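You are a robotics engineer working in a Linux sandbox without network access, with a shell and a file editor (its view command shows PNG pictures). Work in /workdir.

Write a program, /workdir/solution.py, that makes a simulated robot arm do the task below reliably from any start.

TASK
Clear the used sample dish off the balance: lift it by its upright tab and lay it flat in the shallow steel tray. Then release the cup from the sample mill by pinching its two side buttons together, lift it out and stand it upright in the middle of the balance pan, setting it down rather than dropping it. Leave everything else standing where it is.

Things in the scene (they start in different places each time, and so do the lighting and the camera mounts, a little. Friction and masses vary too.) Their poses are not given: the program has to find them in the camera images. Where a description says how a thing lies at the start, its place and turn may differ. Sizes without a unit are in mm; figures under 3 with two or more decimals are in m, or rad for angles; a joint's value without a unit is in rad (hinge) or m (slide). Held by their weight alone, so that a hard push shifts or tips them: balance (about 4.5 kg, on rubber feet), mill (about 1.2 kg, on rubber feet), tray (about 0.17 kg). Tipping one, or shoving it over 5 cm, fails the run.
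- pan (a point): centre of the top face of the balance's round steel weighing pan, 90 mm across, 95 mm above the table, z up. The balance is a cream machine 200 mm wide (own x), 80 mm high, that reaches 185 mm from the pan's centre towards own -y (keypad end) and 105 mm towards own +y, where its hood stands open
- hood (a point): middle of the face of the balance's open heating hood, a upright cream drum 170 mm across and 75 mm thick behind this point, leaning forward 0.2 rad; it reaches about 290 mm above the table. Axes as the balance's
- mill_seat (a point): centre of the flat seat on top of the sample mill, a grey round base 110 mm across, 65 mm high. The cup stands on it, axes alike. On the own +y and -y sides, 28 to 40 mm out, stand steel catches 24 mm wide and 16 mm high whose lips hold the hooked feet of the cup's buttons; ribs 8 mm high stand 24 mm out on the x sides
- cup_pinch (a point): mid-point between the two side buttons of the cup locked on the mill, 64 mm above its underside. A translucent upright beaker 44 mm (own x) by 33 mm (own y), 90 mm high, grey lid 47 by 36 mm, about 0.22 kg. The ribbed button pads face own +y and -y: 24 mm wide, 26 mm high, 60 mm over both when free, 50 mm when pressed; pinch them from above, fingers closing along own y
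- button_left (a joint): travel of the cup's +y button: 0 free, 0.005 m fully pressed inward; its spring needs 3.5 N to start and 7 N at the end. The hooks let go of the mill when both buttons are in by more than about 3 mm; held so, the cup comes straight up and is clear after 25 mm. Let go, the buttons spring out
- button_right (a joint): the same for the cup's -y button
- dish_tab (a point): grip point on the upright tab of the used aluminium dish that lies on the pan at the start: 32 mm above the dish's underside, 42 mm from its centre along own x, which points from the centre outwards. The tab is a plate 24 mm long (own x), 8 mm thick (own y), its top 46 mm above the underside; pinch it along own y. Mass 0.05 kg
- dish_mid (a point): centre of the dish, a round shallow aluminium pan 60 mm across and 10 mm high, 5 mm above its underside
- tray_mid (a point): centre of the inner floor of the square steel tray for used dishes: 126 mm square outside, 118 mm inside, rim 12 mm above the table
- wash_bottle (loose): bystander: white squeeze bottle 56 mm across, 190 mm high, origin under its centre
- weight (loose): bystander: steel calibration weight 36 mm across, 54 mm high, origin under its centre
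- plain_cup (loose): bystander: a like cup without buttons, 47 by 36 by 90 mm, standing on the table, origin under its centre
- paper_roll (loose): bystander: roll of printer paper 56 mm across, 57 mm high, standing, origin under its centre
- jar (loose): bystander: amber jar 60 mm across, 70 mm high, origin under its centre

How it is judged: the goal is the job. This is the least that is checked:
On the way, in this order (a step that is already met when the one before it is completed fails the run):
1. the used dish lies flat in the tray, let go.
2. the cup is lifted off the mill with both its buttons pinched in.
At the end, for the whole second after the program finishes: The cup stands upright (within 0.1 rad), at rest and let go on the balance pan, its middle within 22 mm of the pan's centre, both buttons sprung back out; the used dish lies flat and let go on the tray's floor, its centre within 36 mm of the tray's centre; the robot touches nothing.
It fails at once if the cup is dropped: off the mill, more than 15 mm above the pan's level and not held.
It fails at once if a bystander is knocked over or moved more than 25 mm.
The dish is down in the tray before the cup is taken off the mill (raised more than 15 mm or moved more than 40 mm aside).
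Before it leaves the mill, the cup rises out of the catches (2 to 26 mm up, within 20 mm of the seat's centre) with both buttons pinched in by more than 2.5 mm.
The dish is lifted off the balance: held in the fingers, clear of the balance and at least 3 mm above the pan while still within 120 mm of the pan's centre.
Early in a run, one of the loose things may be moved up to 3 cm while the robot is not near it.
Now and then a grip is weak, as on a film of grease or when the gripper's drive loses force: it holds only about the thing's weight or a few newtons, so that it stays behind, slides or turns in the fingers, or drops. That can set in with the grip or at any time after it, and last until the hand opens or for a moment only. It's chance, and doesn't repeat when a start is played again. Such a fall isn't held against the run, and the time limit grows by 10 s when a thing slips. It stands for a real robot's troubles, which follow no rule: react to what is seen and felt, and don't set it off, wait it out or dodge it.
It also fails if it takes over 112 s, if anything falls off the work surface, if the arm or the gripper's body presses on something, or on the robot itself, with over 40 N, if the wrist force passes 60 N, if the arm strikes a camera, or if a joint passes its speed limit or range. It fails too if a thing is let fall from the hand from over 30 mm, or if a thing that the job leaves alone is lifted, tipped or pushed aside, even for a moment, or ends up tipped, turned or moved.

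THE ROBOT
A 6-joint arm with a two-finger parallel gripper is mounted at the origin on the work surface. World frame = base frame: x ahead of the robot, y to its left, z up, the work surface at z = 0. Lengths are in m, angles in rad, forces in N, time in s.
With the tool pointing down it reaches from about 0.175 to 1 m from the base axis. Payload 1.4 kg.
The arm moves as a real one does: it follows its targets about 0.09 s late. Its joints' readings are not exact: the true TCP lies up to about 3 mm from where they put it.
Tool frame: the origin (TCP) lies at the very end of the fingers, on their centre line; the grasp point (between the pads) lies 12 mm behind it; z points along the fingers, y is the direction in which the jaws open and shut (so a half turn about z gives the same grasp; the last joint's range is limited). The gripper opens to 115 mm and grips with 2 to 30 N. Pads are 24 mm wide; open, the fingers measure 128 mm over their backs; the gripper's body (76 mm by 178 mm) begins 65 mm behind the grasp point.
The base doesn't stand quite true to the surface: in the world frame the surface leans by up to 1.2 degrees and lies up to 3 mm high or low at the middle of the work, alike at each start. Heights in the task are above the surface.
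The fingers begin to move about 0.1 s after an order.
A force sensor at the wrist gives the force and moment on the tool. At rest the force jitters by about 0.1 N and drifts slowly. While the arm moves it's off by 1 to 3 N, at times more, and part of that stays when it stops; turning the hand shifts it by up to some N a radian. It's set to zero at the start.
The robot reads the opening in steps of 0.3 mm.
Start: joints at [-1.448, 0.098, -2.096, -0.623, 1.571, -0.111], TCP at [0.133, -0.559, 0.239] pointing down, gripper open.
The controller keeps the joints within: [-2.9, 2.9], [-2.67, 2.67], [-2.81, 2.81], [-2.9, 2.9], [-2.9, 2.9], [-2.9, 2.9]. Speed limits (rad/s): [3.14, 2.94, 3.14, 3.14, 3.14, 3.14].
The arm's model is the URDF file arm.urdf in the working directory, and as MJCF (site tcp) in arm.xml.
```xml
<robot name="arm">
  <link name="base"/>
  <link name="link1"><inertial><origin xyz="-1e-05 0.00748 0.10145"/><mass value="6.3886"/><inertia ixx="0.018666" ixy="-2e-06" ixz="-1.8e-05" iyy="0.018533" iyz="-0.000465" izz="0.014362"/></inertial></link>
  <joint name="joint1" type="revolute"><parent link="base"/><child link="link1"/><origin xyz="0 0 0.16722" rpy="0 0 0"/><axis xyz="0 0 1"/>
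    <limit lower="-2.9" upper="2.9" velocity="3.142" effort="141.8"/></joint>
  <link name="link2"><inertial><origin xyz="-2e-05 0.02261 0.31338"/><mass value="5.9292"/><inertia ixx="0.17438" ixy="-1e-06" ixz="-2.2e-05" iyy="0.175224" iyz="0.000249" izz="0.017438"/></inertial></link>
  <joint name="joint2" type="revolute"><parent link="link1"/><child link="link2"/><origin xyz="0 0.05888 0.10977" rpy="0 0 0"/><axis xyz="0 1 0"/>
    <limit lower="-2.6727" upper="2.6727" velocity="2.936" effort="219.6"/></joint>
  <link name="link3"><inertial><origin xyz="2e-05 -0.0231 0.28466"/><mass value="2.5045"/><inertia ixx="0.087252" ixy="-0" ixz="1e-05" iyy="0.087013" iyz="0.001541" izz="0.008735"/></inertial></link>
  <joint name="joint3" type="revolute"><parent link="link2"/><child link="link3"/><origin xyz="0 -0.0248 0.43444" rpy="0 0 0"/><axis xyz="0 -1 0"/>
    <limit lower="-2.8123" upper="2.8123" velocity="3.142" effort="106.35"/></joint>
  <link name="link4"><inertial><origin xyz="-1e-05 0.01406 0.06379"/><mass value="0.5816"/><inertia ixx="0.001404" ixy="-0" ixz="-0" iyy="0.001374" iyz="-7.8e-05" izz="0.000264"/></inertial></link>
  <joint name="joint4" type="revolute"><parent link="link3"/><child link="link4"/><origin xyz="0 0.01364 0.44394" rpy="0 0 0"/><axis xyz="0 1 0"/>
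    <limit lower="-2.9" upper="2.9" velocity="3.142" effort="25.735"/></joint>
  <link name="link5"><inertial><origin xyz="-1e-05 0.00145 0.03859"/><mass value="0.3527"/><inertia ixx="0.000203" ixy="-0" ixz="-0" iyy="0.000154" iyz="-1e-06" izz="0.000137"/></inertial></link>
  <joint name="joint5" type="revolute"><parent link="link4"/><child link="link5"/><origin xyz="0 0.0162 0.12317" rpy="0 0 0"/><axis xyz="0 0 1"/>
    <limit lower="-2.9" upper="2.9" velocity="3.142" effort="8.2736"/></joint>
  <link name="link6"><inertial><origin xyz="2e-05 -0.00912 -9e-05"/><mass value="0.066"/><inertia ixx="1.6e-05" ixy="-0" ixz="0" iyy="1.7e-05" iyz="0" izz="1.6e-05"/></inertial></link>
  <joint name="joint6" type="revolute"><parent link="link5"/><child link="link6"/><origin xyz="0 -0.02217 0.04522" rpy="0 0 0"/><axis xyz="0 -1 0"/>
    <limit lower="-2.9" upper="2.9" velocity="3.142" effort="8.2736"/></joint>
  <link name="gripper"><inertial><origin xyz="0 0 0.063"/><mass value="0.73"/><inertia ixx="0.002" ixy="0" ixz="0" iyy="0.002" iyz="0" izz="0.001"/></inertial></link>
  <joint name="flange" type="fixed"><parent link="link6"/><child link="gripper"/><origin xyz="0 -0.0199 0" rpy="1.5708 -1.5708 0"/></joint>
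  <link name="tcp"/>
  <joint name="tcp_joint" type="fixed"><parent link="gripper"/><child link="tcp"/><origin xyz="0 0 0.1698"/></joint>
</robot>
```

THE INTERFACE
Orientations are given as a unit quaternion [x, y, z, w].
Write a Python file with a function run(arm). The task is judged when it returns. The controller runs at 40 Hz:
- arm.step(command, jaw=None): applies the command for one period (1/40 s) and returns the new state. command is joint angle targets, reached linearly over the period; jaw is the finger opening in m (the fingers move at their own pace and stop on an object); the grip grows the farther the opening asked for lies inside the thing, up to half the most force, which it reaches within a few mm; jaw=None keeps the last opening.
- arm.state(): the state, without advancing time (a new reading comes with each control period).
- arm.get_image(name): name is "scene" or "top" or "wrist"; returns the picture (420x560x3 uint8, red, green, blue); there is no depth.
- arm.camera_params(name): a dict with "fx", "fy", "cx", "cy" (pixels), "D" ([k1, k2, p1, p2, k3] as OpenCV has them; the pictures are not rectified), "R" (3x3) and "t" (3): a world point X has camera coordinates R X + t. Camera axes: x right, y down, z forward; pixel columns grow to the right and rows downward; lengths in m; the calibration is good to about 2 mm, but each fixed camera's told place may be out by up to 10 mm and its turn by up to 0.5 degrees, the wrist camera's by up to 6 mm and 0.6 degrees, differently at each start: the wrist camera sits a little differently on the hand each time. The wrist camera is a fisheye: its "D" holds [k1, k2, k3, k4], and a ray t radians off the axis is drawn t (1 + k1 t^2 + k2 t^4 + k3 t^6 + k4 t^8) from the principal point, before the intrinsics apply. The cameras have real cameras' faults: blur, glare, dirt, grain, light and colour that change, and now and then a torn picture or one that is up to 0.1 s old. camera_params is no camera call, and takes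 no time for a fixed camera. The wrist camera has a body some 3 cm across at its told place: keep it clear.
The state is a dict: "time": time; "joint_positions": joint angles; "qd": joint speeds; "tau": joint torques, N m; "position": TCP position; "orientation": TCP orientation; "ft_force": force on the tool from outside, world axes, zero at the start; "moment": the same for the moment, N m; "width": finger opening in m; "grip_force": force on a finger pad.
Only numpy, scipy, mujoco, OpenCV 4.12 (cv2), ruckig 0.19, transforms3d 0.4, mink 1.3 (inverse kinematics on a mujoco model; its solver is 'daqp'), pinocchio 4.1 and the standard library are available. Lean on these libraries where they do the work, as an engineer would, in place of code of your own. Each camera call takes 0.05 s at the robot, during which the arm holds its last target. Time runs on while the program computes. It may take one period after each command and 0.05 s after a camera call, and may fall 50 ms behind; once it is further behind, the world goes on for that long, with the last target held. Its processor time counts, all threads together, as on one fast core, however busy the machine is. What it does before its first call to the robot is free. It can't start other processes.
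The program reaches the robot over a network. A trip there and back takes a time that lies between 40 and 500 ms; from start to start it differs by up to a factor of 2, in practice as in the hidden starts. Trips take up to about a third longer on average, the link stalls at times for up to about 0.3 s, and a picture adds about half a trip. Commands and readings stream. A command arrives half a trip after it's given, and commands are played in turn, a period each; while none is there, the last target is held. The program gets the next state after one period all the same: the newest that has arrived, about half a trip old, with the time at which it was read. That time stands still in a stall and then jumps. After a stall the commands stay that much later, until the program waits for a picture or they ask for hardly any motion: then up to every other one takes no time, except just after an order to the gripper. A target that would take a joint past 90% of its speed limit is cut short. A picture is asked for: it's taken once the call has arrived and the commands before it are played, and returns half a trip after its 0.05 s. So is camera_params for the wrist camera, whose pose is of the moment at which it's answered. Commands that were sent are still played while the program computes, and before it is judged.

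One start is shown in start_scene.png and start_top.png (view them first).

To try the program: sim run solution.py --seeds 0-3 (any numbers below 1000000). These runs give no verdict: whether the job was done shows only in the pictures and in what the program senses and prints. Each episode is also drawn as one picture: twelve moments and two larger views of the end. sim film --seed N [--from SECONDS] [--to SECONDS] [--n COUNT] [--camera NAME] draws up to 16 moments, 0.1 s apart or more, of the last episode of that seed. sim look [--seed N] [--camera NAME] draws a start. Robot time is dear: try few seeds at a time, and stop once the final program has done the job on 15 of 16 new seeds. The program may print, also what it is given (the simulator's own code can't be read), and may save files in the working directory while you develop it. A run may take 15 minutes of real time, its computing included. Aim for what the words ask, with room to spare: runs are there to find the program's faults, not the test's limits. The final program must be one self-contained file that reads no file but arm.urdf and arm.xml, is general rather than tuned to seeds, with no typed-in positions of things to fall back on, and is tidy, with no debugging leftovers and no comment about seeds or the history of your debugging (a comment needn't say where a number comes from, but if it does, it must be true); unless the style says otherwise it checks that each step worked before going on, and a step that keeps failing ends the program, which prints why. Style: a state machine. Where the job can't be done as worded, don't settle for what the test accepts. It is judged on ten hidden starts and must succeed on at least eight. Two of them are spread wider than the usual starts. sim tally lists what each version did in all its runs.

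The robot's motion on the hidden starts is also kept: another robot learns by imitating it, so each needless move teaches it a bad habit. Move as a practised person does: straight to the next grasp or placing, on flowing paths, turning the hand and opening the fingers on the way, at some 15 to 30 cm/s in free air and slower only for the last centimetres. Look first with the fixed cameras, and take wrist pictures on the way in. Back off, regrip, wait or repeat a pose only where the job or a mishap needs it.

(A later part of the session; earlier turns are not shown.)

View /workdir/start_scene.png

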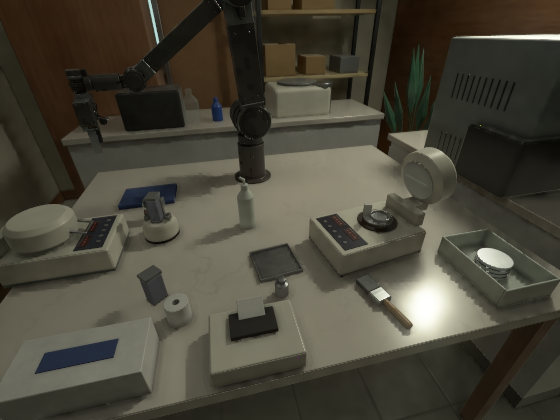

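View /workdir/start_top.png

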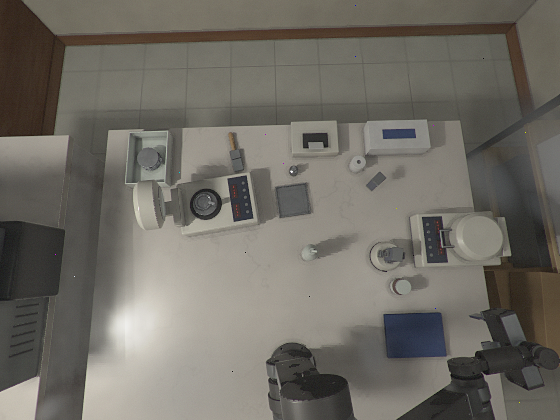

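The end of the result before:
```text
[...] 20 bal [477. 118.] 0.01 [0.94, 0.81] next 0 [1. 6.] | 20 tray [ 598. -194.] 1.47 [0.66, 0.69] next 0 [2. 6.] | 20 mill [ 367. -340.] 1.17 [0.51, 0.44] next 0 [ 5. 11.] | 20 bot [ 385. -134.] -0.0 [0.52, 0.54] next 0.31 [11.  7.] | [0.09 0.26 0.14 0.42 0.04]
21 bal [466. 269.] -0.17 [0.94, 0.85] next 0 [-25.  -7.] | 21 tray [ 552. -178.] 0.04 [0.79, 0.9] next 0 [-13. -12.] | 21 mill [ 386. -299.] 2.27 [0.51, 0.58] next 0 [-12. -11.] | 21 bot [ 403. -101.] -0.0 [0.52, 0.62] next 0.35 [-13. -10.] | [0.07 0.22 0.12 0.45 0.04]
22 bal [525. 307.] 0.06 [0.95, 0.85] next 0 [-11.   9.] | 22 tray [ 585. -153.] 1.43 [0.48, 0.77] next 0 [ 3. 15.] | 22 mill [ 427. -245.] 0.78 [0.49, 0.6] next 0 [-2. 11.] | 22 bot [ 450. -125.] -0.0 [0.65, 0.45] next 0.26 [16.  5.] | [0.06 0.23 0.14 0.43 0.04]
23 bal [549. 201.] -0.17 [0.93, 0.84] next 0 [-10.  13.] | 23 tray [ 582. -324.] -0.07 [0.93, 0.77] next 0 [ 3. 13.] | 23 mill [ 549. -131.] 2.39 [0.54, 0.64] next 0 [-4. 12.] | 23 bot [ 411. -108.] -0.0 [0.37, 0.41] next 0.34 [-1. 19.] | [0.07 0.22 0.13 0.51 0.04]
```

```bash
cd /workdir/dev; cat > t5.py <<'E'
from t2 import *
H=Shape(5).drum((85,85),(-60,-15),solid=False,crease=1).drum((85,72),(-15,0),solid=False,crease=1).mark(circle(60,0),0)
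d=out[9]; VV=[V[6],V[7],V[8],mk(d['scene'],d['scene_p']),mk(d['top'],d['top_p'])]
B=balance_shape(6)
bs=[find(B,v,[.483,.214,-.002],np.arange(-.1,.1,.02),fr=[.005,.005,0,0,0,.1]).pose for v in VV]
def hp(b,y,z): return b@Pose(np.array([0,y,z]),Rotation.from_euler('x',np.pi/2+.2).as_matrix())
r=[]
for y in np.arange(.11,.17,.002):
  for z in np.arange(.18,.23,.002):
    r.append((sum(v.score_shifts(H,hp(b,y,z),np.zeros((1,3)),1)[0] for v,b in zip(VV,bs)),y,z))
r.sort();print(r[-4:]);_,y,z=r[-1]
sheet('d.png',[show(v,[(H,hp(b,y,z))],b.p+[0,.12,.17],h) for v,b,h in zip(VV,bs,(170,170,170,55,55))],3)
E
python t5.py
```

View /workdir/dev/d.png

View /workdir/dev/a.png

```text
[(np.float64(1.8800164022465973), np.float64(0.12200000000000001), np.float64(0.2)), (np.float64(1.8854686104516571), np.float64(0.12400000000000001), np.float64(0.196)), (np.float64(1.8971931693399169), np.float64(0.12200000000000001), np.float64(0.198)), (np.float64(1.9033669730007012), np.float64(0.12400000000000001), np.float64(0.198))]
```

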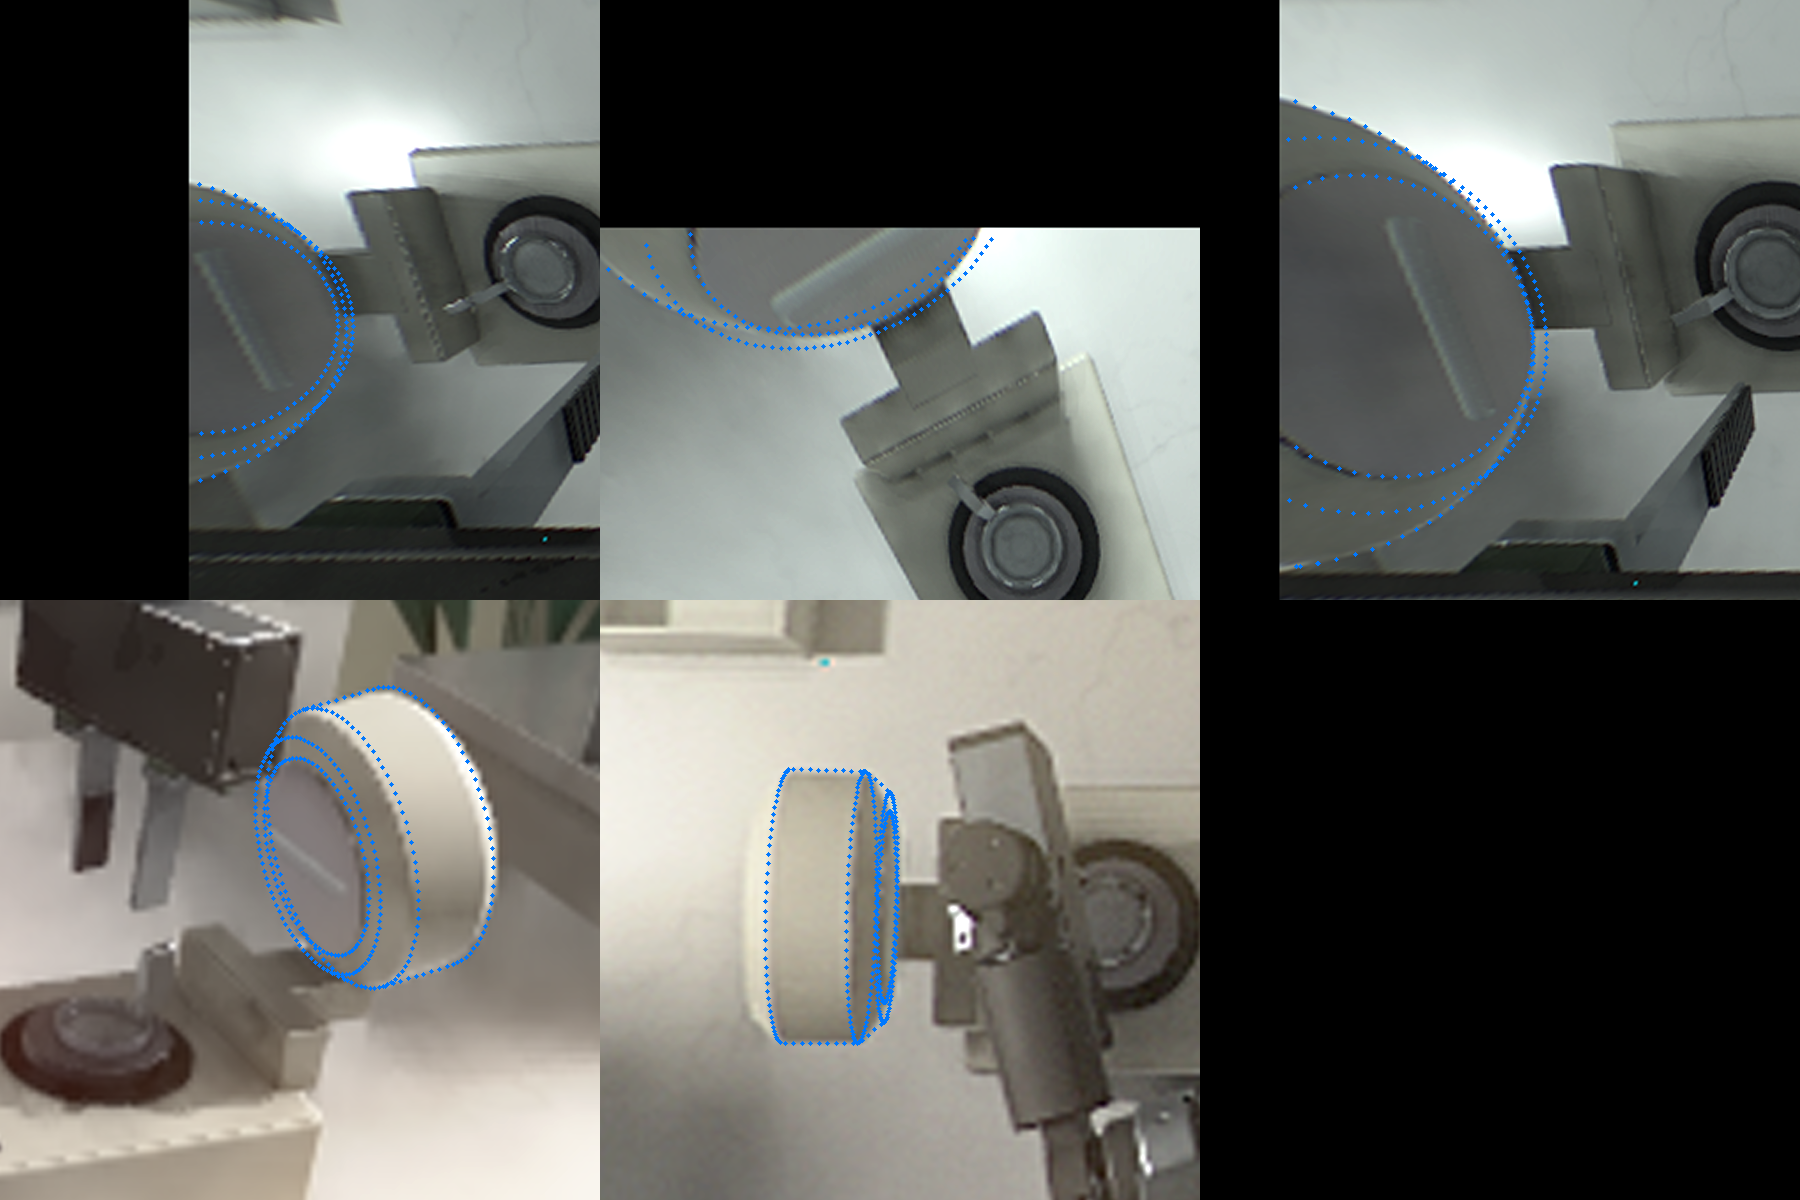

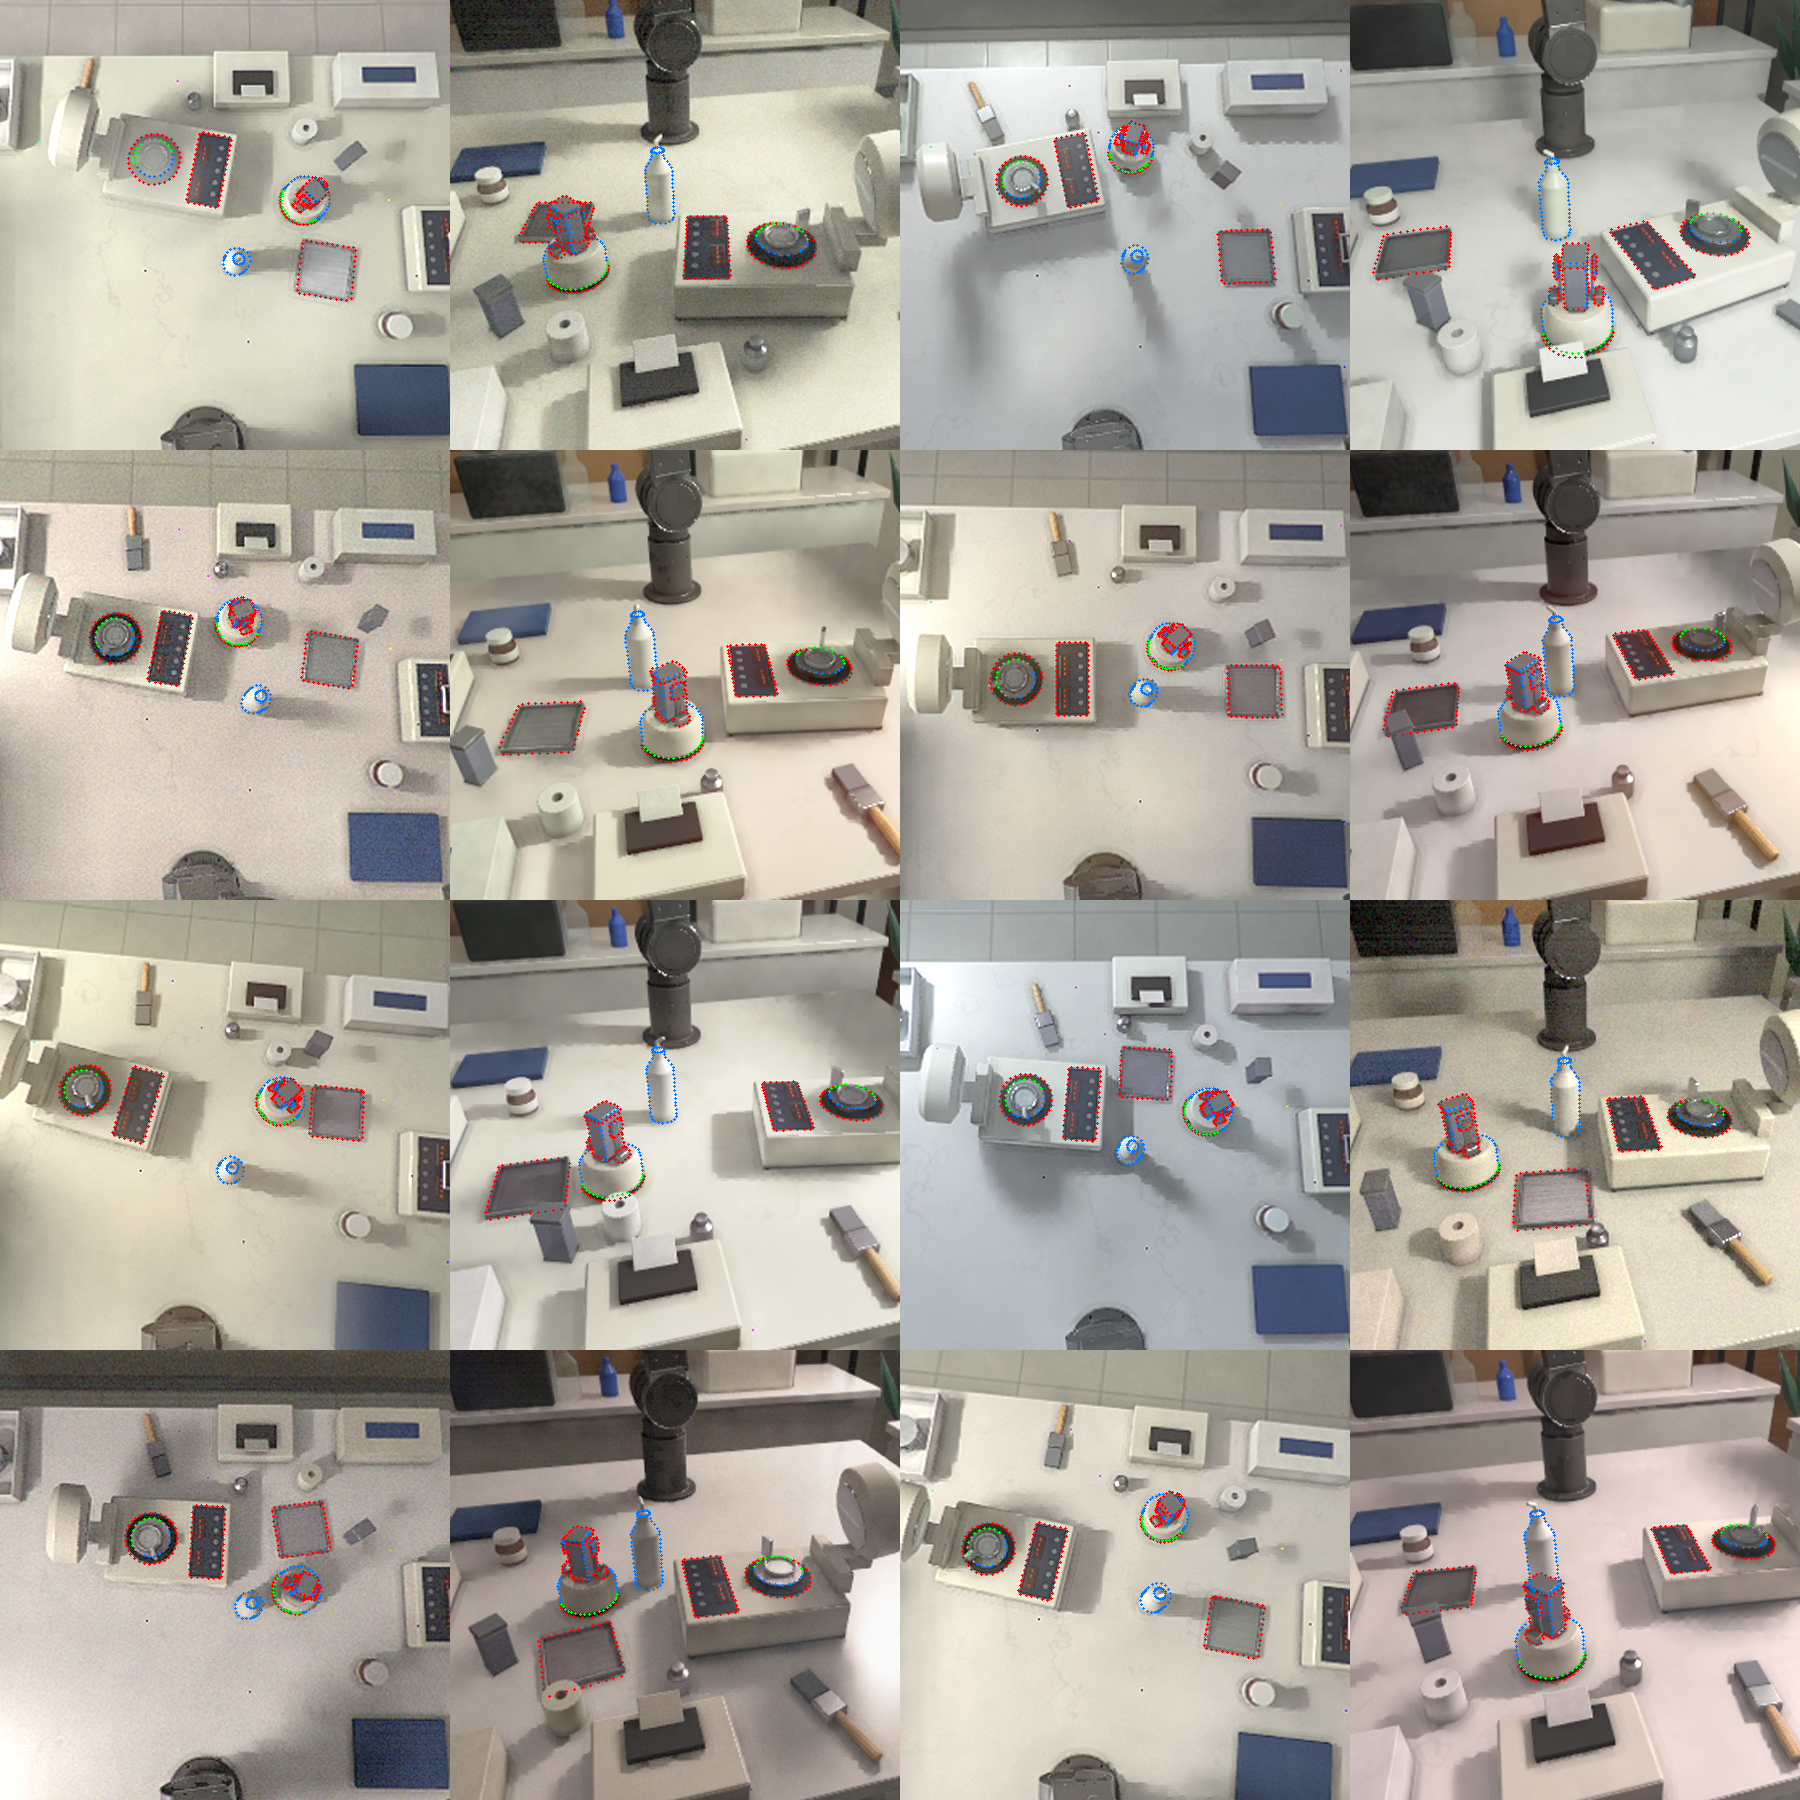

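```bash
cd /workdir/dev; python - <<'E'
s=open('vis.py').read()
s=s[:s.index("def find_on_table")]
s=s.replace('''from dataclasses import dataclass

import cv2''','''"""Moves the used dish from the balance to the tray, then the cup from the mill to the balance.

Things are found by fitting their edges to the pictures: roughly with the two fixed cameras, then
exactly with the wrist camera on the way in. A state machine (class Job) runs the steps.
"""
from dataclasses import dataclass
from functools import cache

import cv2''').replace("from scipy.interpolate import BSpline\nfrom scipy.ndimage import gaussian_filter1d\n","import ruckig\nfrom scipy.interpolate import BSpline\n")
s=s.replace('''UP = np.array([0.0, 0.0, 1.0])
''','''UP = np.array([0.0, 0.0, 1.0])
PERIOD = 1 / 40

PAN_HEIGHT = 0.095
SEAT_HEIGHT = 0.065
TRAY_FLOOR = 0.002
GRASP_DEPTH = 0.012                         # grasp point behind the TCP
TAB_GRIP = np.array([0.040, 0.0, 0.035])    # where the dish is held, in its own frame
CUP_GRIP = np.array([0.0, 0.0, 0.064])      # where the cup is held, in its own frame
TAB_OPENING, CUP_OPENING = 0.040, 0.080
TRAVEL, APPROACH, CREEP = 0.28, 0.10, 0.008  # speeds, m/s
WORK_CENTRE, WORK_HALF = np.array([0.5, 0.0, 0.0]), (0.32, 0.50)   # the area that is searched
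DISAGREEMENT = 0.028                        # between the fixed cameras' told poses, on the table


class Failure(Exception):
    """The job cannot go on; the message says why."""
''')
a=s.index("def balance_shape");b=s.index("# ---------------------------------------------------------------- pictures")
s=s[:a]+'''@cache
def balance_shape(spacing):
    """The black ring, the pan and the keypad. Origin on the table under the pan's centre."""
    s = Shape(spacing)
    s.drum((61, 61), (80, 83), shade=DARK, side=0, crease=0)
    s.drum((45, 45), (92, 95), shade=BRIGHT, top=0.5, side=0, foot=0, crease=1)
    return s.mark(rectangle(172, (-170, -94), 81), DARK)


@cache
def dish_shape(spacing, shade=BRIGHT):
    """Origin under the dish's centre; shade is its rim's against what it lies on."""
    s = Shape(spacing)
    s.mark(circle(30, 10, round(190 / spacing)), shade)
    s.mark(circle(24.5, 10, round(150 / spacing)), DARK, 0.5)
    return s.box((30, 54), 8, (8, 46), top=1.5, side=1.5, foot=0.5)


@cache
def tray_shape(spacing):
    return Shape(spacing).box(126, 126, (0, 12), shade=DARK, side=0, crease=0)


def add_cup(s, z, buttons):
    s.box(44, 33, (z, z + 81), shade=DARK, top=0, side=0.7, foot=0.3, crease=0.3)
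    s.box(47, 36, (z + 81, z + 89), shade=DARK, top=1.5)
    for side in (-1, 1) if buttons else ():
        s.box(24, (side * 25, side * 30), (z + 51, z + 77), shade=DARK, crease=0.3)
    return s


@cache
def cup_shape(spacing, buttons=True):
    return add_cup(Shape(spacing), 0, buttons)


@cache
def mill_shape(spacing):
    """The mill with the cup on it. Origin on the table under the seat's centre."""
    s = Shape(spacing)
    s.drum((57, 57), (2, 8), shade=DARK, top=0, side=0, solid=False)
    s.drum((54.5, 54.5), (8, 45), shade=BRIGHT, top=0, side=0)
    s.drum((54.5, 54.5), (8, 45), top=0.5, side=0.5, foot=0, crease=0, solid=False)
    for side in (-1, 1):
        s.box(24, (side * 28, side * 40), (65, 81), shade=DARK, top=0.5, side=0.5, foot=0.5, crease=0)
    return add_cup(s, 65, True)


@cache
def bottle_shape(spacing):
    s = Shape(spacing)
    s.drum((28, 28), (0, 120), top=0.5, crease=0)
    s.drum((28, 12), (120, 148), top=0, foot=0)
    return s.drum((12, 12), (148, 165), foot=0)


def pads_shape(width):
    """The dark finger pads at the given opening, in the tool frame."""
    s, y = Shape(2.5), width / MM / 2
    for side in (-1, 1):
        s.box(21, (side * (y - 0.2), side * (y + 3)), (-48, -2), shade=DARK, crease=0)
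    return s


def hand_shape(width):
    """What the hand hides from its own camera, in the tool frame."""
    s, y, plain = Shape(100), width / MM / 2, dict(top=0, side=0, foot=0)
    for side in (-1, 1):
        s.box(26, (side * (y - 1), side * (y + 9)), (-80, 1), **plain)
    return s.box(46, 180, (-140, -74), **plain)


'''+s[b:]
s+='''def yaws_around(middle, half, step):
    return middle + step * np.arange(-round(half / step), round(half / step) + 1)


def find_near(shape, view, centre, half, yaws, step=0.002, depth=0.004, count=4):
    """Finds an upright thing in one view, within `half` of `centre`."""
    freedom = [0.005, 0.005, depth, 0, 0, 0.1 * (len(yaws) > 1)]
    guesses = peaks(*score_grid(shape, view, centre, half, step, yaws, 1), yaws, count, 0.006, 0.15)
    return max((refine(shape, g.pose, [view], freedom) for g in guesses), key=lambda f: f.score)


def find_on_table(shape, views, yaws, centre=WORK_CENTRE, half=WORK_HALF, taken=(), count=3):
    """Finds an upright thing in both fixed cameras, away from the places already taken.

    Returns one fit per camera, as their told poses do not quite agree.
    """
    step = 0.007
    first, grid = score_grid(shape, views[0], centre, half, step, yaws, 1, tile=0.34)
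    second, _ = score_grid(shape, views[1], centre, half, step, yaws, 1, tile=0.34)
    slack = cv2.getStructuringElement(cv2.MORPH_ELLIPSE, (2 * round(DISAGREEMENT / step) + 1,) * 2)
    joint = first + np.stack([cv2.dilate(m, slack) for m in second])
    for place, radius in taken:
        joint[:, np.linalg.norm((grid - place)[..., :2], axis=2) < radius] = -1
    freedom = [0.005, 0.005, 0, 0, 0, 0.15 * (len(yaws) > 1)]
    found = []
    for guess in peaks(joint, grid, yaws, count, 0.03):
        fit = refine(shape, guess.pose, views[:1], freedom, (2, 1.5))
        yaw = [fit.pose.yaw]
        near, = peaks(*score_grid(shape, views[1], fit.pose.p, DISAGREEMENT, 0.004, yaw, 1), yaw, 1, 0)
        found.append([fit, refine(shape, near.pose, views[1:], freedom, (2, 1.5))])
    return max(found, key=lambda fits: fits[0].score + fits[1].score)


def best_yaw(shape, views, places, yaws):
    """The turn of a thing whose place in each view is known to a few mm."""
    scores = sum(score_grid(shape, view, place, 0.006, 0.002, yaws, 0)[0].max(axis=(1, 2))
                 for view, place in zip(views, places))
    return yaws[scores.argmax()]


def merged(fits):
    """One fit from those of the fixed cameras."""
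    place = np.mean([f.pose.p for f in fits], axis=0)
    return Fit(Pose.upright(place, fits[0].pose.yaw), np.mean([f.score for f in fits]))


'''
open('part1.py','w').write(s)
E
cat > part2.py <<'E'
# ---------------------------------------------------------------- clearance and paths
# A hand pose is [x, y, z, yaw, lean]: the grasp point, the heading of the camera's side, and how
# far the top of the hand leans towards that side.

def hand_at(point, yaw, lean=0.0):
    return np.r_[point, yaw, lean]


def raised(hand, height):
    return hand + np.r_[0, 0, height, 0, 0]


def tool_pose(hand):
    R = Rotation.from_euler("ZY", hand[3:]).as_matrix() * [1, -1, -1]
    return Pose(hand[:3] + GRASP_DEPTH * R[:, 2], R)


def reachable_yaws(yaws, point):
    """The headings, each taken round so that the last joint stays well inside its range."""
    azimuth = np.arctan2(point[1], point[0]) - 0.064 / np.hypot(*point[:2])
    return [azimuth + turn for turn in wrap(np.asarray(yaws) - azimuth) if abs(turn) < 2.7]


def lattice(x, y, z, spacing):
    """Points on the faces of a box given in mm."""
    axes = [np.linspace(*span(s), 2 + int(np.ptp(span(s)) / spacing)) for s in (x, y, z)]
    points = np.stack(np.meshgrid(*axes), -1).reshape(-1, 3)
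    return points[np.any((points == points.min(0)) | (points == points.max(0)), axis=1)] * MM


HAND_POINTS = np.vstack([lattice(76, 178, (-165, -77), 15),             # body
                         lattice((64, 104), (4, 44), (-169, -129), 20)])  # camera


@dataclass
class Obstacle:
    """A box or, with a single half-width, a cylinder; it rises along its pose's z."""
    pose: Pose
    half: tuple
    height: float

    def distance(self, points):
        own = self.pose.to_own(points)
        flat = np.abs(own[:, :2]) if len(self.half) == 2 else np.hypot(own[:, :1], own[:, 1:2])
        gaps = np.c_[flat - self.half, np.abs(own[:, 2] - self.height / 2) - self.height / 2]
        return np.linalg.norm(np.maximum(gaps, 0), axis=1) + np.minimum(gaps.max(1), 0)


def balance_obstacles(balance):
    return [Obstacle(balance.moved([0, -0.04, 0, 0, 0, 0]), (0.1, 0.145), 0.083),     # body
            Obstacle(balance, (0.045,), PAN_HEIGHT),                                  # pan
            Obstacle(balance.moved([0, 0.1, 0, 0, 0, 0]), (0.072, 0.018), 0.125),     # hinge
            Obstacle(balance.moved([0, 0.123, 0.2, 0.2 - np.pi / 2, 0, 0]), (0.085,), 0.075)]


def clearance(hand, obstacles, extra=np.zeros((0, 3))):
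    """Least distance from the obstacles to the hand, the wrist and extra points on the tool."""
    tool = tool_pose(hand)
    points = tool.to_world(np.vstack([HAND_POINTS, extra]))
    wrist = tool.to_world([0, 0, -0.212])
    left = heading(np.arctan2(wrist[1], wrist[0]) - np.arcsin(0.064 / np.hypot(*wrist[:2])) + np.pi / 2)
    back = unit(np.cross(left, tool.R[:, 2]))
    spine = wrist + np.array([[0, 0], [0.06, 0], [0.12, 0], [0.168, 0], [0.168, -0.04],
                              [0.168, -0.08]]) @ [back, left]
    return min(min(o.distance(points).min(), o.distance(spine).min() - 0.045) for o in obstacles)


def roomiest(options, room, wanted):
    """Of (effort, choice) options, the least effort that keeps the wanted room, or nearly so."""
    if not options:
        raise Failure("the hand cannot be turned to that grasp")
    best, best_cost = None, np.inf
    for effort, choice in sorted(options, key=lambda option: option[0]):
        if effort >= best_cost:
            break
        cost = effort + 12 * (max(0.0, wanted - room(choice)) / wanted) ** 2
        if cost < best_cost:
            best, best_cost = choice, cost
    return best


def curve(corners, samples=160):
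    """A smooth path from the first to the last hand pose that rounds off those in between."""
    corners = np.array(corners)
    degree = min(2, len(corners) - 1)
    knots = np.r_[[0] * degree, np.linspace(0, 1, len(corners) - degree + 1), [1] * degree]
    return BSpline(knots, corners, degree)(np.linspace(0, 1, samples))


def arch(leave, arrive, obstacles, extra, wanted=0.03):
    """The lowest flowing path that joins two runs of hand poses and keeps off the obstacles."""
    start, end = leave[-1], arrive[0]
    ends = np.array([leave[0], arrive[-1]])
    at_ends = np.array([clearance(hand, obstacles, extra) for hand in ends])

    def room(corners):
        path = curve(corners, 24)
        slack = at_ends - 0.003 + 0.12 * np.linalg.norm(path[:, None, :3] - ends[:, :3], axis=2)
        allowance = np.maximum(0, wanted - slack.min(1))
        return min(clearance(hand, obstacles, extra) + a for hand, a in zip(path, allowance))

    options = [(0.0, [*leave, *arrive])]
    for height in np.arange(max(start[2], end[2]), 0.33, 0.025):
        for share in (0.3, 0.05):
            over = [start + f * (end - start) for f in (share, 1 - share)]
            for corner in over:
                corner[2] = height
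            options.append((0.1 + 8 * (height - max(start[2], end[2])) + 0.3 - share,
                            [*leave, *over, *arrive]))
    return curve(roomiest(options, room, wanted))


# ---------------------------------------------------------------- the robot

class Robot:
    """Streams hand poses to the arm and takes its pictures."""

    def __init__(self, arm):
        model = mujoco.MjModel.from_xml_path("arm.xml")
        self.joints = mink.Configuration(model)
        self.task = mink.FrameTask("tcp", "site", position_cost=1.0, orientation_cost=0.3)
        self.limits = [mink.ConfigurationLimit(model)]
        self.arm = arm
        self.state = arm.state()
        self.joints.update(self.state["joint_positions"])
        self.hand = self.measured_hand()
        self.jaw = None
        self.forces = [self.state["ft_force"]]
        self.lenses = {name: Lens(arm.camera_params(name)) for name in ("top", "scene", "wrist")}
        self.mount = self.tool.inverse() @ self.lenses["wrist"].pose

    @property
    def tool(self):
        return Pose(np.array(self.state["position"]),
                    Rotation.from_quat(self.state["orientation"]).as_matrix())

    @property
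    def width(self):
        return self.state["width"]

    def measured_hand(self):
        tool = self.tool
        return hand_at(tool.to_world([0, 0, -GRASP_DEPTH]), np.arctan2(tool.R[0, 1], -tool.R[1, 1]),
                       np.arctan2(-tool.R[2, 0], -tool.R[2, 2]))

    def force(self, readings):
        return np.mean(self.forces[-readings:], axis=0)

    def step(self, hand):
        goal = tool_pose(hand)
        self.task.set_target(mink.SE3.from_rotation_and_translation(mink.SO3.from_matrix(goal.R), goal.p))
        for _ in range(2):
            speed = mink.solve_ik(self.joints, [self.task], PERIOD, "daqp", 1e-8, limits=self.limits)
            self.joints.integrate_inplace(speed, PERIOD)
        self.hand = np.array(hand)
        before = self.state["time"]
        self.state = self.arm.step(self.joints.q.copy(), self.jaw)
        if self.state["time"] > before:
            self.forces.append(self.state["ft_force"])

    def hold(self, seconds, until=lambda: False):
        """Stays in place for the time, or until the condition holds; tells whether it did."""
        for _ in range(round(seconds / PERIOD)):
            self.step(self.hand)
            if until():
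                return True
        return False

    def at_rest(self):
        return (np.linalg.norm(self.measured_hand()[:3] - self.hand[:3]) < 0.001
                and np.abs(self.state["qd"]).max() < 0.01)

    def follow(self, path, speed, end_speed=0.0, stop=lambda: False, jaw_on_the_way=None):
        """Runs along the path; brakes on it, and returns False, once `stop` holds."""
        along = np.r_[0, np.linalg.norm(np.diff(path, axis=0) * [1, 1, 1, 0.16, 0.25], axis=1).cumsum()]
        timer, now, then = ruckig.Ruckig(1, PERIOD), ruckig.InputParameter(1), ruckig.OutputParameter(1)
        now.current_position, now.target_position = [0.0], [along[-1]]
        now.target_velocity = [end_speed if along[-1] > MM else 0.0]
        now.max_velocity, now.max_acceleration, now.max_jerk = [speed], [0.12 + 1.5 * speed], [3.0]
        stopped, result = False, ruckig.Result.Working
        while result == ruckig.Result.Working:
            result = timer.update(now, then)
            then.pass_to_input(now)
            s = then.new_position[0]
            if jaw_on_the_way is not None and s > along[-1] / 2:
                self.jaw = jaw_on_the_way
            self.step([np.interp(s, along, column) for column in path.T])
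            if not stopped and stop():
                stopped = True
                now.control_interface = ruckig.ControlInterface.Velocity
                now.target_velocity, now.max_acceleration, now.max_jerk = [0.0], [1.2], [15.0]
        return not stopped

    def move(self, corners, speed, **options):
        return self.follow(curve([self.hand, *corners]), speed, **options)

    def set_down(self, corners, touch_force, reach=0.014):
        """Goes through the corners, then creeps down until the load is felt to stand."""
        free = self.force(6)[2]

        def pressed(limit):
            return self.force(2)[2] - free > limit

        if self.move(corners, APPROACH, end_speed=CREEP, stop=lambda: pressed(touch_force + 3)):
            floor = self.hand[2] - reach
            while not pressed(touch_force) and self.hand[2] > floor:
                self.step(raised(self.hand, -CREEP * PERIOD))
            if not pressed(touch_force) and not self.hold(0.6, lambda: pressed(touch_force)):
                return False
        # The commands run ahead of the readings: take back what was ordered past the touch.
        excess = max(0.0, self.measured_hand()[2] - self.hand[2])
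        for _ in range(4):
            self.step(raised(self.hand, excess / 4))
        return True

    def fixed_views(self):
        images = {name: self.arm.get_image(name) for name in ("top", "scene")}
        self.state = self.arm.state()
        return [View(image, self.lenses[name], self.lenses[name].pose) for name, image in images.items()]

    def wrist_view(self, settle=0.2):
        self.hold(settle)
        image = self.arm.get_image("wrist")
        self.state = self.arm.state()
        view = View(image, self.lenses["wrist"], self.tool @ self.mount)
        view.blockers.append((hand_shape(self.width), self.tool))
        return view

    def calibrate_wrist(self):
        """Corrects the wrist camera's place on the hand by where it sees the finger pads."""
        view, pads = self.wrist_view(0), pads_shape(self.width)
        view.blockers.clear()
        shifts = np.mgrid[-6:7, -6:7, -6:7].reshape(3, -1).T * 1.5 * MM
        tool = self.tool
        guess = Pose(tool.p + shifts[view.score_shifts(pads, tool, shifts, 1).argmax()], tool.R)
        fit = refine(pads, guess, [view], [0.004] * 3 + [0] * 3)
        if fit.score < 0.55:
            return False
        self.mount = fit.pose.inverse() @ view.camera
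        return True


E
cat > part3.py <<'E'
# ---------------------------------------------------------------- the job

class Job:
    """The state machine. Each state is a method that returns the next state, or None at the end."""
    TRIES = 4

    def __init__(self, arm):
        self.robot = Robot(arm)
        self.things = {}        # name -> pose
        self.sightings = {}     # name -> fits in the fixed cameras
        self.grasp = None       # hand pose of the grasp that is under way
        self.held = None        # pose of the held thing in the tool frame
        self.leave = []         # hand poses by which to leave the present place

    def run(self):
        state, entered = self.survey, {}
        while state:
            name = state.__name__
            entered[name] = entered.get(name, 0) + 1
            if entered[name] > self.TRIES:
                raise Failure(f"step '{name}' did not work in {self.TRIES} tries")
            print(f"{self.robot.state['time']:5.1f} s  {name}")
            state = state()

    def again(self, reason, state):
        print(f"         {reason}")
        return state

    # ---- the surroundings

    def obstacles(self, *without):
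        found = balance_obstacles(self.things["balance"])
        sizes = {"bottle": [(0.034, 0.19)], "plain cup": [(0.03, 0.09)],
                 "mill": [(0.057, 0.081), (0.034, 0.155)]}
        for name, parts in sizes.items():
            if name in self.things and name not in without:
                found += [Obstacle(self.things[name], (radius,), height) for radius, height in parts]
        return found

    def travel(self, arrive, extra, obstacles=None, **options):
        path = arch([self.robot.hand, *self.leave], arrive, obstacles or self.obstacles(), extra)
        self.leave = []
        return self.robot.follow(path, TRAVEL, **options)

    def load_points(self, body):
        """The fingers and the held thing's points, in the tool frame."""
        return np.vstack([FINGER_POINTS, self.held.to_world(body)])

    def survey(self):
        robot = self.robot
        views = robot.fixed_views()
        if not robot.calibrate_wrist():
            return self.again("the wrist camera does not see the finger pads", self.survey)
        taken = []
        for name, (shape, yaws, radius, least) in LOOKED_FOR.items():
            fits = find_on_table(shape, views, yaws, taken=taken)
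            dbg(name, merged(fits))
            if merged(fits).score < least:
                return self.again(f"the {name} is not to be seen", self.survey)
            self.sightings[name], self.things[name] = fits, merged(fits).pose
            taken.append((fits[0].pose.p, radius))
            if name == "balance":
                taken += [(fits[0].pose.to_world([0, y, 0]), radius) for y in (-0.1, 0.12)]
        places = [fit.pose.p for fit in self.sightings["mill"]]
        yaw = best_yaw(mill_shape(5), views, places, np.arange(0, np.pi, 0.1))
        self.things["mill"] = Pose.upright(self.things["mill"].p, yaw)
        places = [fit.pose.p + PAN_HEIGHT * UP for fit in self.sightings["balance"]]
        yaw = best_yaw(dish_shape(4), views, places, np.arange(0, 2 * np.pi, 0.1))
        self.things["dish"] = Pose.upright(np.mean(places, axis=0), yaw)
        dbg('mill0', Fit(self.things['mill'], 0)); dbg('dish0', Fit(self.things['dish'], 0))
        return self.reach_dish

    def look_around(self):
        """Follows the things that may have been shifted since the survey."""
        views = self.robot.fixed_views()
        offset = self.things["balance"].p - merged(self.sightings["balance"]).pose.p
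        for name in ("tray", "mill", "bottle", "plain cup"):
            shape, yaws, _, _ = LOOKED_FOR[name]
            before = self.sightings[name]
            if name in ("tray", "mill"):
                yaws = yaws_around(self.things[name].yaw, 0.15, 0.15)
            fits = find_on_table(shape, views, yaws, before[0].pose.p, 0.042, count=1)
            seen = max((before, fits), key=lambda f: merged(f).score * (1 if f is fits else 0.8))
            self.things[name] = Pose.upright(merged(seen).pose.p + offset, self.things[name].yaw)
            dbg('re ' + name, merged(fits))

    # ---- the dish

    def tab_grasp(self):
        """The grasp on the tab, leaning over the dish as far as it takes to keep off the hood."""
        dish = self.things["dish"]
        point = dish.to_world(TAB_GRIP)
        options = [(2 * lean + 3 * (side < 0), hand_at(point, yaw, side * lean))
                   for side, turn in ((1, np.pi), (-1, 0))
                   for yaw in reachable_yaws([dish.yaw + turn], point)
                   for lean in np.arange(0.12, 0.5, 0.06)]
        obstacles = self.obstacles()
        return roomiest(options, lambda hand: min(
            clearance(h, obstacles) for h in (hand, self.backed_off(hand, 0.03))), 0.022)

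    @staticmethod
    def backed_off(hand, distance):
        return hand - np.r_[distance * tool_pose(hand).R[:, 2], 0, 0]

    def off_hood(self, hand, wanted):
        """The hand pose, shifted towards the keypad if it is too near the hood."""
        balance = self.things["balance"]
        lack = wanted - clearance(hand, balance_obstacles(balance)[-1:])
        return hand - np.r_[max(0.0, lack) * balance.R[:, 1], 0, 0]

    def reach_dish(self):
        robot = self.robot
        grasp = self.tab_grasp()
        hover = self.off_hood(self.backed_off(raised(grasp, 0.015), 0.05), 0.05)
        robot.jaw = TAB_OPENING
        self.travel([hover], FINGER_POINTS)
        view = robot.wrist_view()
        balance = self.things["balance"]
        fit = find_near(balance_shape(5), view, balance.p, 0.045, yaws_around(balance.yaw, 0.1, 0.05), 0.003, count=2)
        dbg('w balance', fit, view, balance_shape(5))
        if fit.score < 0.5:
            return self.again("the balance is not to be seen from close by", self.reach_dish)
        self.things["balance"] = fit.pose
        fit = find_near(dish_shape(2.5), view, fit.pose.p + PAN_HEIGHT * UP, 0.02,
                        np.arange(0, 2 * np.pi, 0.08), depth=0.0005)
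        dbg('w dish', fit, view, dish_shape(2.5))
        if fit.score < 0.35:
            return self.again("the dish is not to be seen on the pan", self.reach_dish)
        self.things["dish"] = fit.pose
        self.grasp = self.tab_grasp()
        dbg('grasp', self.grasp, clearance(self.grasp, self.obstacles()))
        if abs(self.grasp[3] - grasp[3]) > 0.6:
            return self.again("the tab points another way than it seemed", self.reach_dish)
        return self.grip_dish

    def grip_dish(self):
        robot = self.robot
        above = self.backed_off(self.grasp, 0.04)
        free = robot.force(4)
        if not robot.move([above, self.grasp], APPROACH,
                          stop=lambda: np.linalg.norm(robot.force(2) - free) > 8):
            self.leave = [raised(robot.hand, 0.03)]
            return self.again("the hand met something on the way to the tab", self.reach_dish)
        robot.jaw = 0.0
        robot.hold(0.05)
        self.look_around()
        self.leave = [self.backed_off(self.grasp, 0.035)]
        if not robot.hold(1.5, self.holds_dish):
            return self.again("the fingers did not close on the tab", self.reach_dish)
        self.held = robot.tool.inverse() @ self.things["dish"]
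        return self.carry_dish

    def holds_dish(self):
        return 0.005 < self.robot.width < 0.011

    def hand_over_tray(self, yaw):
        """The hand pose that lays the dish in the tray, its tab clear of the rim."""
        hand = hand_at(np.zeros(3), yaw, self.grasp[4])
        dish = tool_pose(hand) @ self.held
        target = self.things["tray"].p + TRAY_FLOOR * UP - 0.008 * heading(dish.yaw)
        return hand_at(target - dish.p, yaw, self.grasp[4])

    def carry_dish(self):
        robot, obstacles = self.robot, self.obstacles()
        yaws = reachable_yaws(robot.hand[3] + np.arange(0, 2 * np.pi, 0.13), self.things["tray"].p)
        mill = self.things["mill"].yaw
        options = [(0.5 * abs(yaw - robot.hand[3]) + 0.2 * abs(wrap(yaw - mill, np.pi)), self.hand_over_tray(yaw)) for yaw in yaws]
        self.place = roomiest(options, lambda hand: min(
            clearance(raised(hand, h), obstacles) for h in (0, 0.04)), 0.035)
        dbg('place', self.place, clearance(self.place, obstacles))
        hover = raised(self.place, 0.06)
        if not self.travel([raised(hover, 0.05), hover], self.load_points(DISH_POINTS), stop=lambda: not self.holds_dish()):
            raise Failure('dish lost')
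        return self.lay_dish

    def lay_dish(self):
        robot = self.robot
        view = robot.wrist_view()
        tray = self.things["tray"]
        fit = refine(dish_shape(2.5, EITHER), robot.tool @ self.held, [view], [0.003, 0.002, 0.002, 0, 0.1, 0])
        dbg('held', fit, view, dish_shape(2.5, EITHER)); dbg('heldrel', (robot.tool @ self.held).to_own(fit.pose.p), fit.pose.tilt)
        view.blockers.append((DISH_BODY, fit.pose))
        fit = find_near(tray_shape(4), view, tray.p, 0.045, yaws_around(tray.yaw, 0.3, 0.05), 0.003)
        dbg('w tray', fit, view, tray_shape(4))
        if fit.score < 0.4:
            return self.again("the tray is not to be seen from close by", self.lay_dish)
        self.things["tray"] = fit.pose
        place = self.hand_over_tray(robot.hand[3])
        if not robot.set_down([raised(place, 0.03), raised(place, 0.005)], 1.5):
            raise Failure('no floor')
        dbg('touch', robot.hand[2] - place[2])
        self.things["dish"] = tool_pose(robot.hand) @ self.held
        robot.jaw = TAB_OPENING
        view = robot.wrist_view(0.45)
        dish = self.things["dish"]
        fit = find_near(dish_shape(2.5, EITHER), view, dish.p, 0.01, yaws_around(dish.yaw, 0.2, 0.1))
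        dbg('laid', fit, view, dish_shape(2.5, EITHER)); dbg('laidrel', dish.to_own(fit.pose.p))
        self.leave = [raised(robot.hand, 0.06)]
        return self.reach_cup

    # ---- the cup

    def cup_grasp(self):
        cup = self.things["mill"].moved([0, 0, SEAT_HEIGHT, 0, 0, 0])
        point, obstacles = cup.to_world(CUP_GRIP), self.obstacles("mill")
        options = [(0.5 * abs(yaw - self.robot.hand[3]) + 0.3 * abs(yaw + 0.8) + 150 * lift, hand_at(point + lift * UP, yaw))
                   for yaw in reachable_yaws([cup.yaw, cup.yaw + np.pi], point)
                   for lift in (0, 0.003, 0.006)]
        return roomiest(options, lambda hand: clearance(hand, obstacles), 0.015)

    def reach_cup(self):
        robot = self.robot
        grasp = self.cup_grasp()
        self.travel([raised(grasp, 0.07)], FINGER_POINTS, jaw_on_the_way=CUP_OPENING)
        view = robot.wrist_view()
        mill = self.things["mill"]
        rough = find_near(mill_shape(5), view, mill.p, 0.042, np.arange(0, np.pi, 0.12), 0.003)
        fit = find_near(mill_shape(2.5), view, rough.pose.p, 0.003, yaws_around(rough.pose.yaw, 0.06, 0.03), 0.001)
        dbg('w mill', fit, view, mill_shape(2.5))
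        if fit.score < 0.3:
            return self.again("the cup is not to be seen on the mill", self.reach_cup)
        self.things["mill"] = fit.pose
        self.grasp = self.cup_grasp()
        dbg('grasp', self.grasp, clearance(self.grasp, self.obstacles('mill')))
        if abs(self.grasp[3] - grasp[3]) > 0.5 or np.linalg.norm((self.grasp - grasp)[:2]) > 0.025:
            return self.again("the cup stands otherwise than it seemed", self.reach_cup)
        return self.pinch_cup

    def pinch_cup(self):
        robot = self.robot
        robot.move([raised(self.grasp, 0.06), raised(self.grasp, 0.04), self.grasp], APPROACH)
        robot.hold(1, robot.at_rest); robot.hold(.2)
        free = robot.force(6)
        robot.jaw = 0.055
        robot.hold(1.2)
        f = (robot.force(8) - free) @ robot.tool.R
        dbg('half', f, robot.width, robot.state['grip_force'])
        robot.jaw = 0.02
        robot.hold(1.0)
        dbg('full', (robot.force(8) - free) @ robot.tool.R, robot.width, robot.state['grip_force'])
        self.held = robot.tool.inverse() @ self.things["mill"].moved([0, 0, SEAT_HEIGHT, 0, 0, 0])
        self.leave = [raised(self.grasp, 0.05), raised(self.grasp, 0.07)]
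        return self.carry_cup

    def hand_over_pan(self, yaw):
        cup = tool_pose(hand_at(np.zeros(3), yaw)) @ self.held
        return hand_at(self.things["balance"].p + PAN_HEIGHT * UP - cup.p, yaw)

    def carry_cup(self):
        robot, balance = self.robot, self.things["balance"]
        hood = balance_obstacles(balance)[-1:]
        yaws = reachable_yaws(robot.hand[3] + np.arange(0, 2 * np.pi, 0.1), balance.p)
        options = [(0.5 * abs(yaw - robot.hand[3]), self.hand_over_pan(yaw)) for yaw in yaws]
        self.place = roomiest(options, lambda hand: clearance(raised(hand, 0.04), hood), 0.035)
        dbg('place', self.place, clearance(self.place, hood))
        if not self.travel([raised(self.place, 0.035)], self.load_points(CUP_POINTS), self.obstacles("mill"), stop=lambda: robot.width < .046):
            raise Failure('cup lost')
        return self.set_cup

    def set_cup(self):
        robot = self.robot
        view = robot.wrist_view()
        fit = refine(cup_shape(2.5, False), robot.tool @ self.held, [view], [0.003, 0.002, 0.003, 0, 0.05, 0])
        dbg('held', fit, view, cup_shape(2.5, False)); dbg('heldrel', (robot.tool @ self.held).to_own(fit.pose.p), fit.pose.tilt)
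        view.blockers.append((cup_shape(2.5, False), fit.pose))
        balance = self.things["balance"]
        fit = find_near(balance_shape(5), view, balance.p, 0.036, yaws_around(balance.yaw, 0.1, 0.05), 0.003, count=2)
        dbg('w balance', fit, view, balance_shape(5))
        self.things["balance"] = fit.pose
        place = self.hand_over_pan(robot.hand[3])
        if not robot.set_down([raised(place, 0.02), raised(place, 0.005)], 1.8):
            raise Failure('no pan')
        dbg('touch', robot.hand[2] - place[2])
        cup = tool_pose(robot.hand) @ self.held
        robot.jaw = CUP_OPENING
        robot.hold(1.5, lambda: robot.width > 0.066)
        robot.move([raised(robot.hand, 0.045), self.off_hood(raised(robot.hand, 0.075), 0.04)], 0.15)
        view = robot.wrist_view()
        fit = find_near(cup_shape(2.5), view, cup.p, 0.02, yaws_around(cup.yaw, 0.2, 0.1))
        dbg('stood', fit, view, cup_shape(2.5)); dbg('rel', self.things['balance'].to_own(fit.pose.p))
        return None


def dbg(*a):
    pass


FINGER_POINTS = lattice(24, 94, (-77, 0), 25)
DISH_POINTS = lattice((-30, 54), 60, (0, 10), 20)
CUP_POINTS = lattice(47, 60, (0, 90), 20)
DISH_BODY = Shape(100).drum((32, 32), (0, 11)).box((30, 55), 10, (0, 47))
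LOOKED_FOR = {  # shape, turns to try, radius that it takes up, least score
    "balance": (balance_shape(16), yaws_around(0, 0.75, 0.125), 0.11, 0.5),
    "tray": (tray_shape(14), np.arange(0, np.pi / 2, np.pi / 18), 0.075, 0.4),
    "mill": (mill_shape(12), np.arange(0, np.pi, np.pi / 5), 0.07, 0.3),
    "bottle": (bottle_shape(10), [0.0], 0.045, 0.2),
    "plain cup": (cup_shape(10, False), np.arange(0, np.pi, np.pi / 6), 0.04, 0.2),
}


def run(arm):
    try:
        Job(arm).run()
        print("Done: the dish lies in the tray and the cup stands on the pan.")
    except Failure as failure:
        print(f"Stopped: {failure}.")
E
cat part1.py part2.py part3.py > ../solution.py
cat > run.py <<'E'
import sys,pickle,time,numpy as np,traceback
sys.path.insert(0,'/workdir')
import solution as S
np.set_printoptions(precision=4,suppress=True,linewidth=170)
class Rec:
    def __init__(s,a): s.a=a; s.log=[]; s.pics=[]; s.fits=[]; s.par={}
    def state(s): return s.a.state()
    def step(s,q,jaw=None): r=s.a.step(q,jaw); s.log.append((q,jaw,r)); return r
    def camera_params(s,n): s.par[n]=s.a.camera_params(n); return s.par[n]
    def get_image(s,n): im=s.a.get_image(n); s.pics.append((n,im,s.a.state())); return im
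def run(arm):
    r=Rec(arm)
    def dbg(n,*a):
        if isinstance(a[0],S.Fit):
            f=a[0]; print('      ',n,(f.pose.p*1e3).round(1),'yaw %.3f sc %.2f'%(f.pose.yaw,f.score))
            if len(a)>1:
                v=a[1]; r.fits.append(dict(n=n,pic=len(r.pics)-1,pose=(f.pose.p,f.pose.R),cam=(v.camera.p,v.camera.R),im=v.image,sh=a[2].rows,solids=a[2].solids,bl=[(b.solids,p.p,p.R) for b,p in v.blockers],K=v.K,score=f.score))
        else: print('      ',n,*[np.round(x,4) for x in a])
    S.dbg=dbg
    try: S.run(r)
    except Exception: print(traceback.format_exc())
    finally:
        fn='/workdir/data/r%d.pkl'%time.time_ns(); pickle.dump(dict(log=r.log,pics=r.pics,fits=r.fits,par=r.par),open(fn,'wb')); print(fn)
E
cat > go.sh <<'E'
cd /workdir; sim run ${2:-dev/run.py} --seeds $1 > dev/last.log; cat dev/last.log >> dev/all.log
python - <<'P'
import re,os
t=open('/workdir/dev/last.log').read()
for blk in re.split(r'(?m)^(?=seed \d+:)',t):
    m=re.match(r'seed (\d+):.*?(/workdir/data/r\d+.pkl)',blk,re.S)
    if m: os.rename(m[2],f'/workdir/data/run{m[1]}.pkl')
print(t)
P
E
sed -i 's/from vis import \*/import sys;sys.path.insert(0,"\/workdir")\nfrom solution import */' dv.py
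cat > t6.py <<'E'
from dv import *
import solution as S,os,time
os.chdir('/workdir')
class Fake:
    def __init__(s,d): s.d=d
    def state(s): return s.d['state']
    def camera_params(s,n): return s.d[n+'_p']
    def get_image(s,n): return s.d[n][0]
ims=[]
for s in range(24):
    S.dbg=lambda n,f:print(n,(f.pose.p[:2]*1e3).round(),'%.2f %.2f'%(f.pose.yaw,f.score),end=' | ')
    d=load(s);t=time.time();j=Job(Fake(d));n=j.survey();print(n.__name__,round(time.time()-t,2))
    V=j.robot.fixed_views();T=j.things;G=j.sightings
    for i in(0,1):
        p=G['balance'][i].pose.p+[0,0,.095];ims.append(show(V[i],[(dish_shape(8),Pose.upright(p,T['dish'].yaw))],p,26,200))
    for i in(0,1):
        p=G['mill'][i].pose.p;ims.append(show(V[i],[(cup_shape(14),Pose.upright(p+[0,0,.065],T['mill'].yaw))],p+[0,0,.11],26,200))
    p=G['plain cup'][0].pose;ims.append(show(V[0],[(cup_shape(14,False),p)],p.p,26,200))
sheet('a.png',ims,10)
t=time.time();g=j.tab_grasp();print(g,time.time()-t)
t=time.time();arch([j.robot.hand],[raised(g,.05)],j.obstacles(),FINGER_POINTS);print(time.time()-t)
E
python t6.py
```

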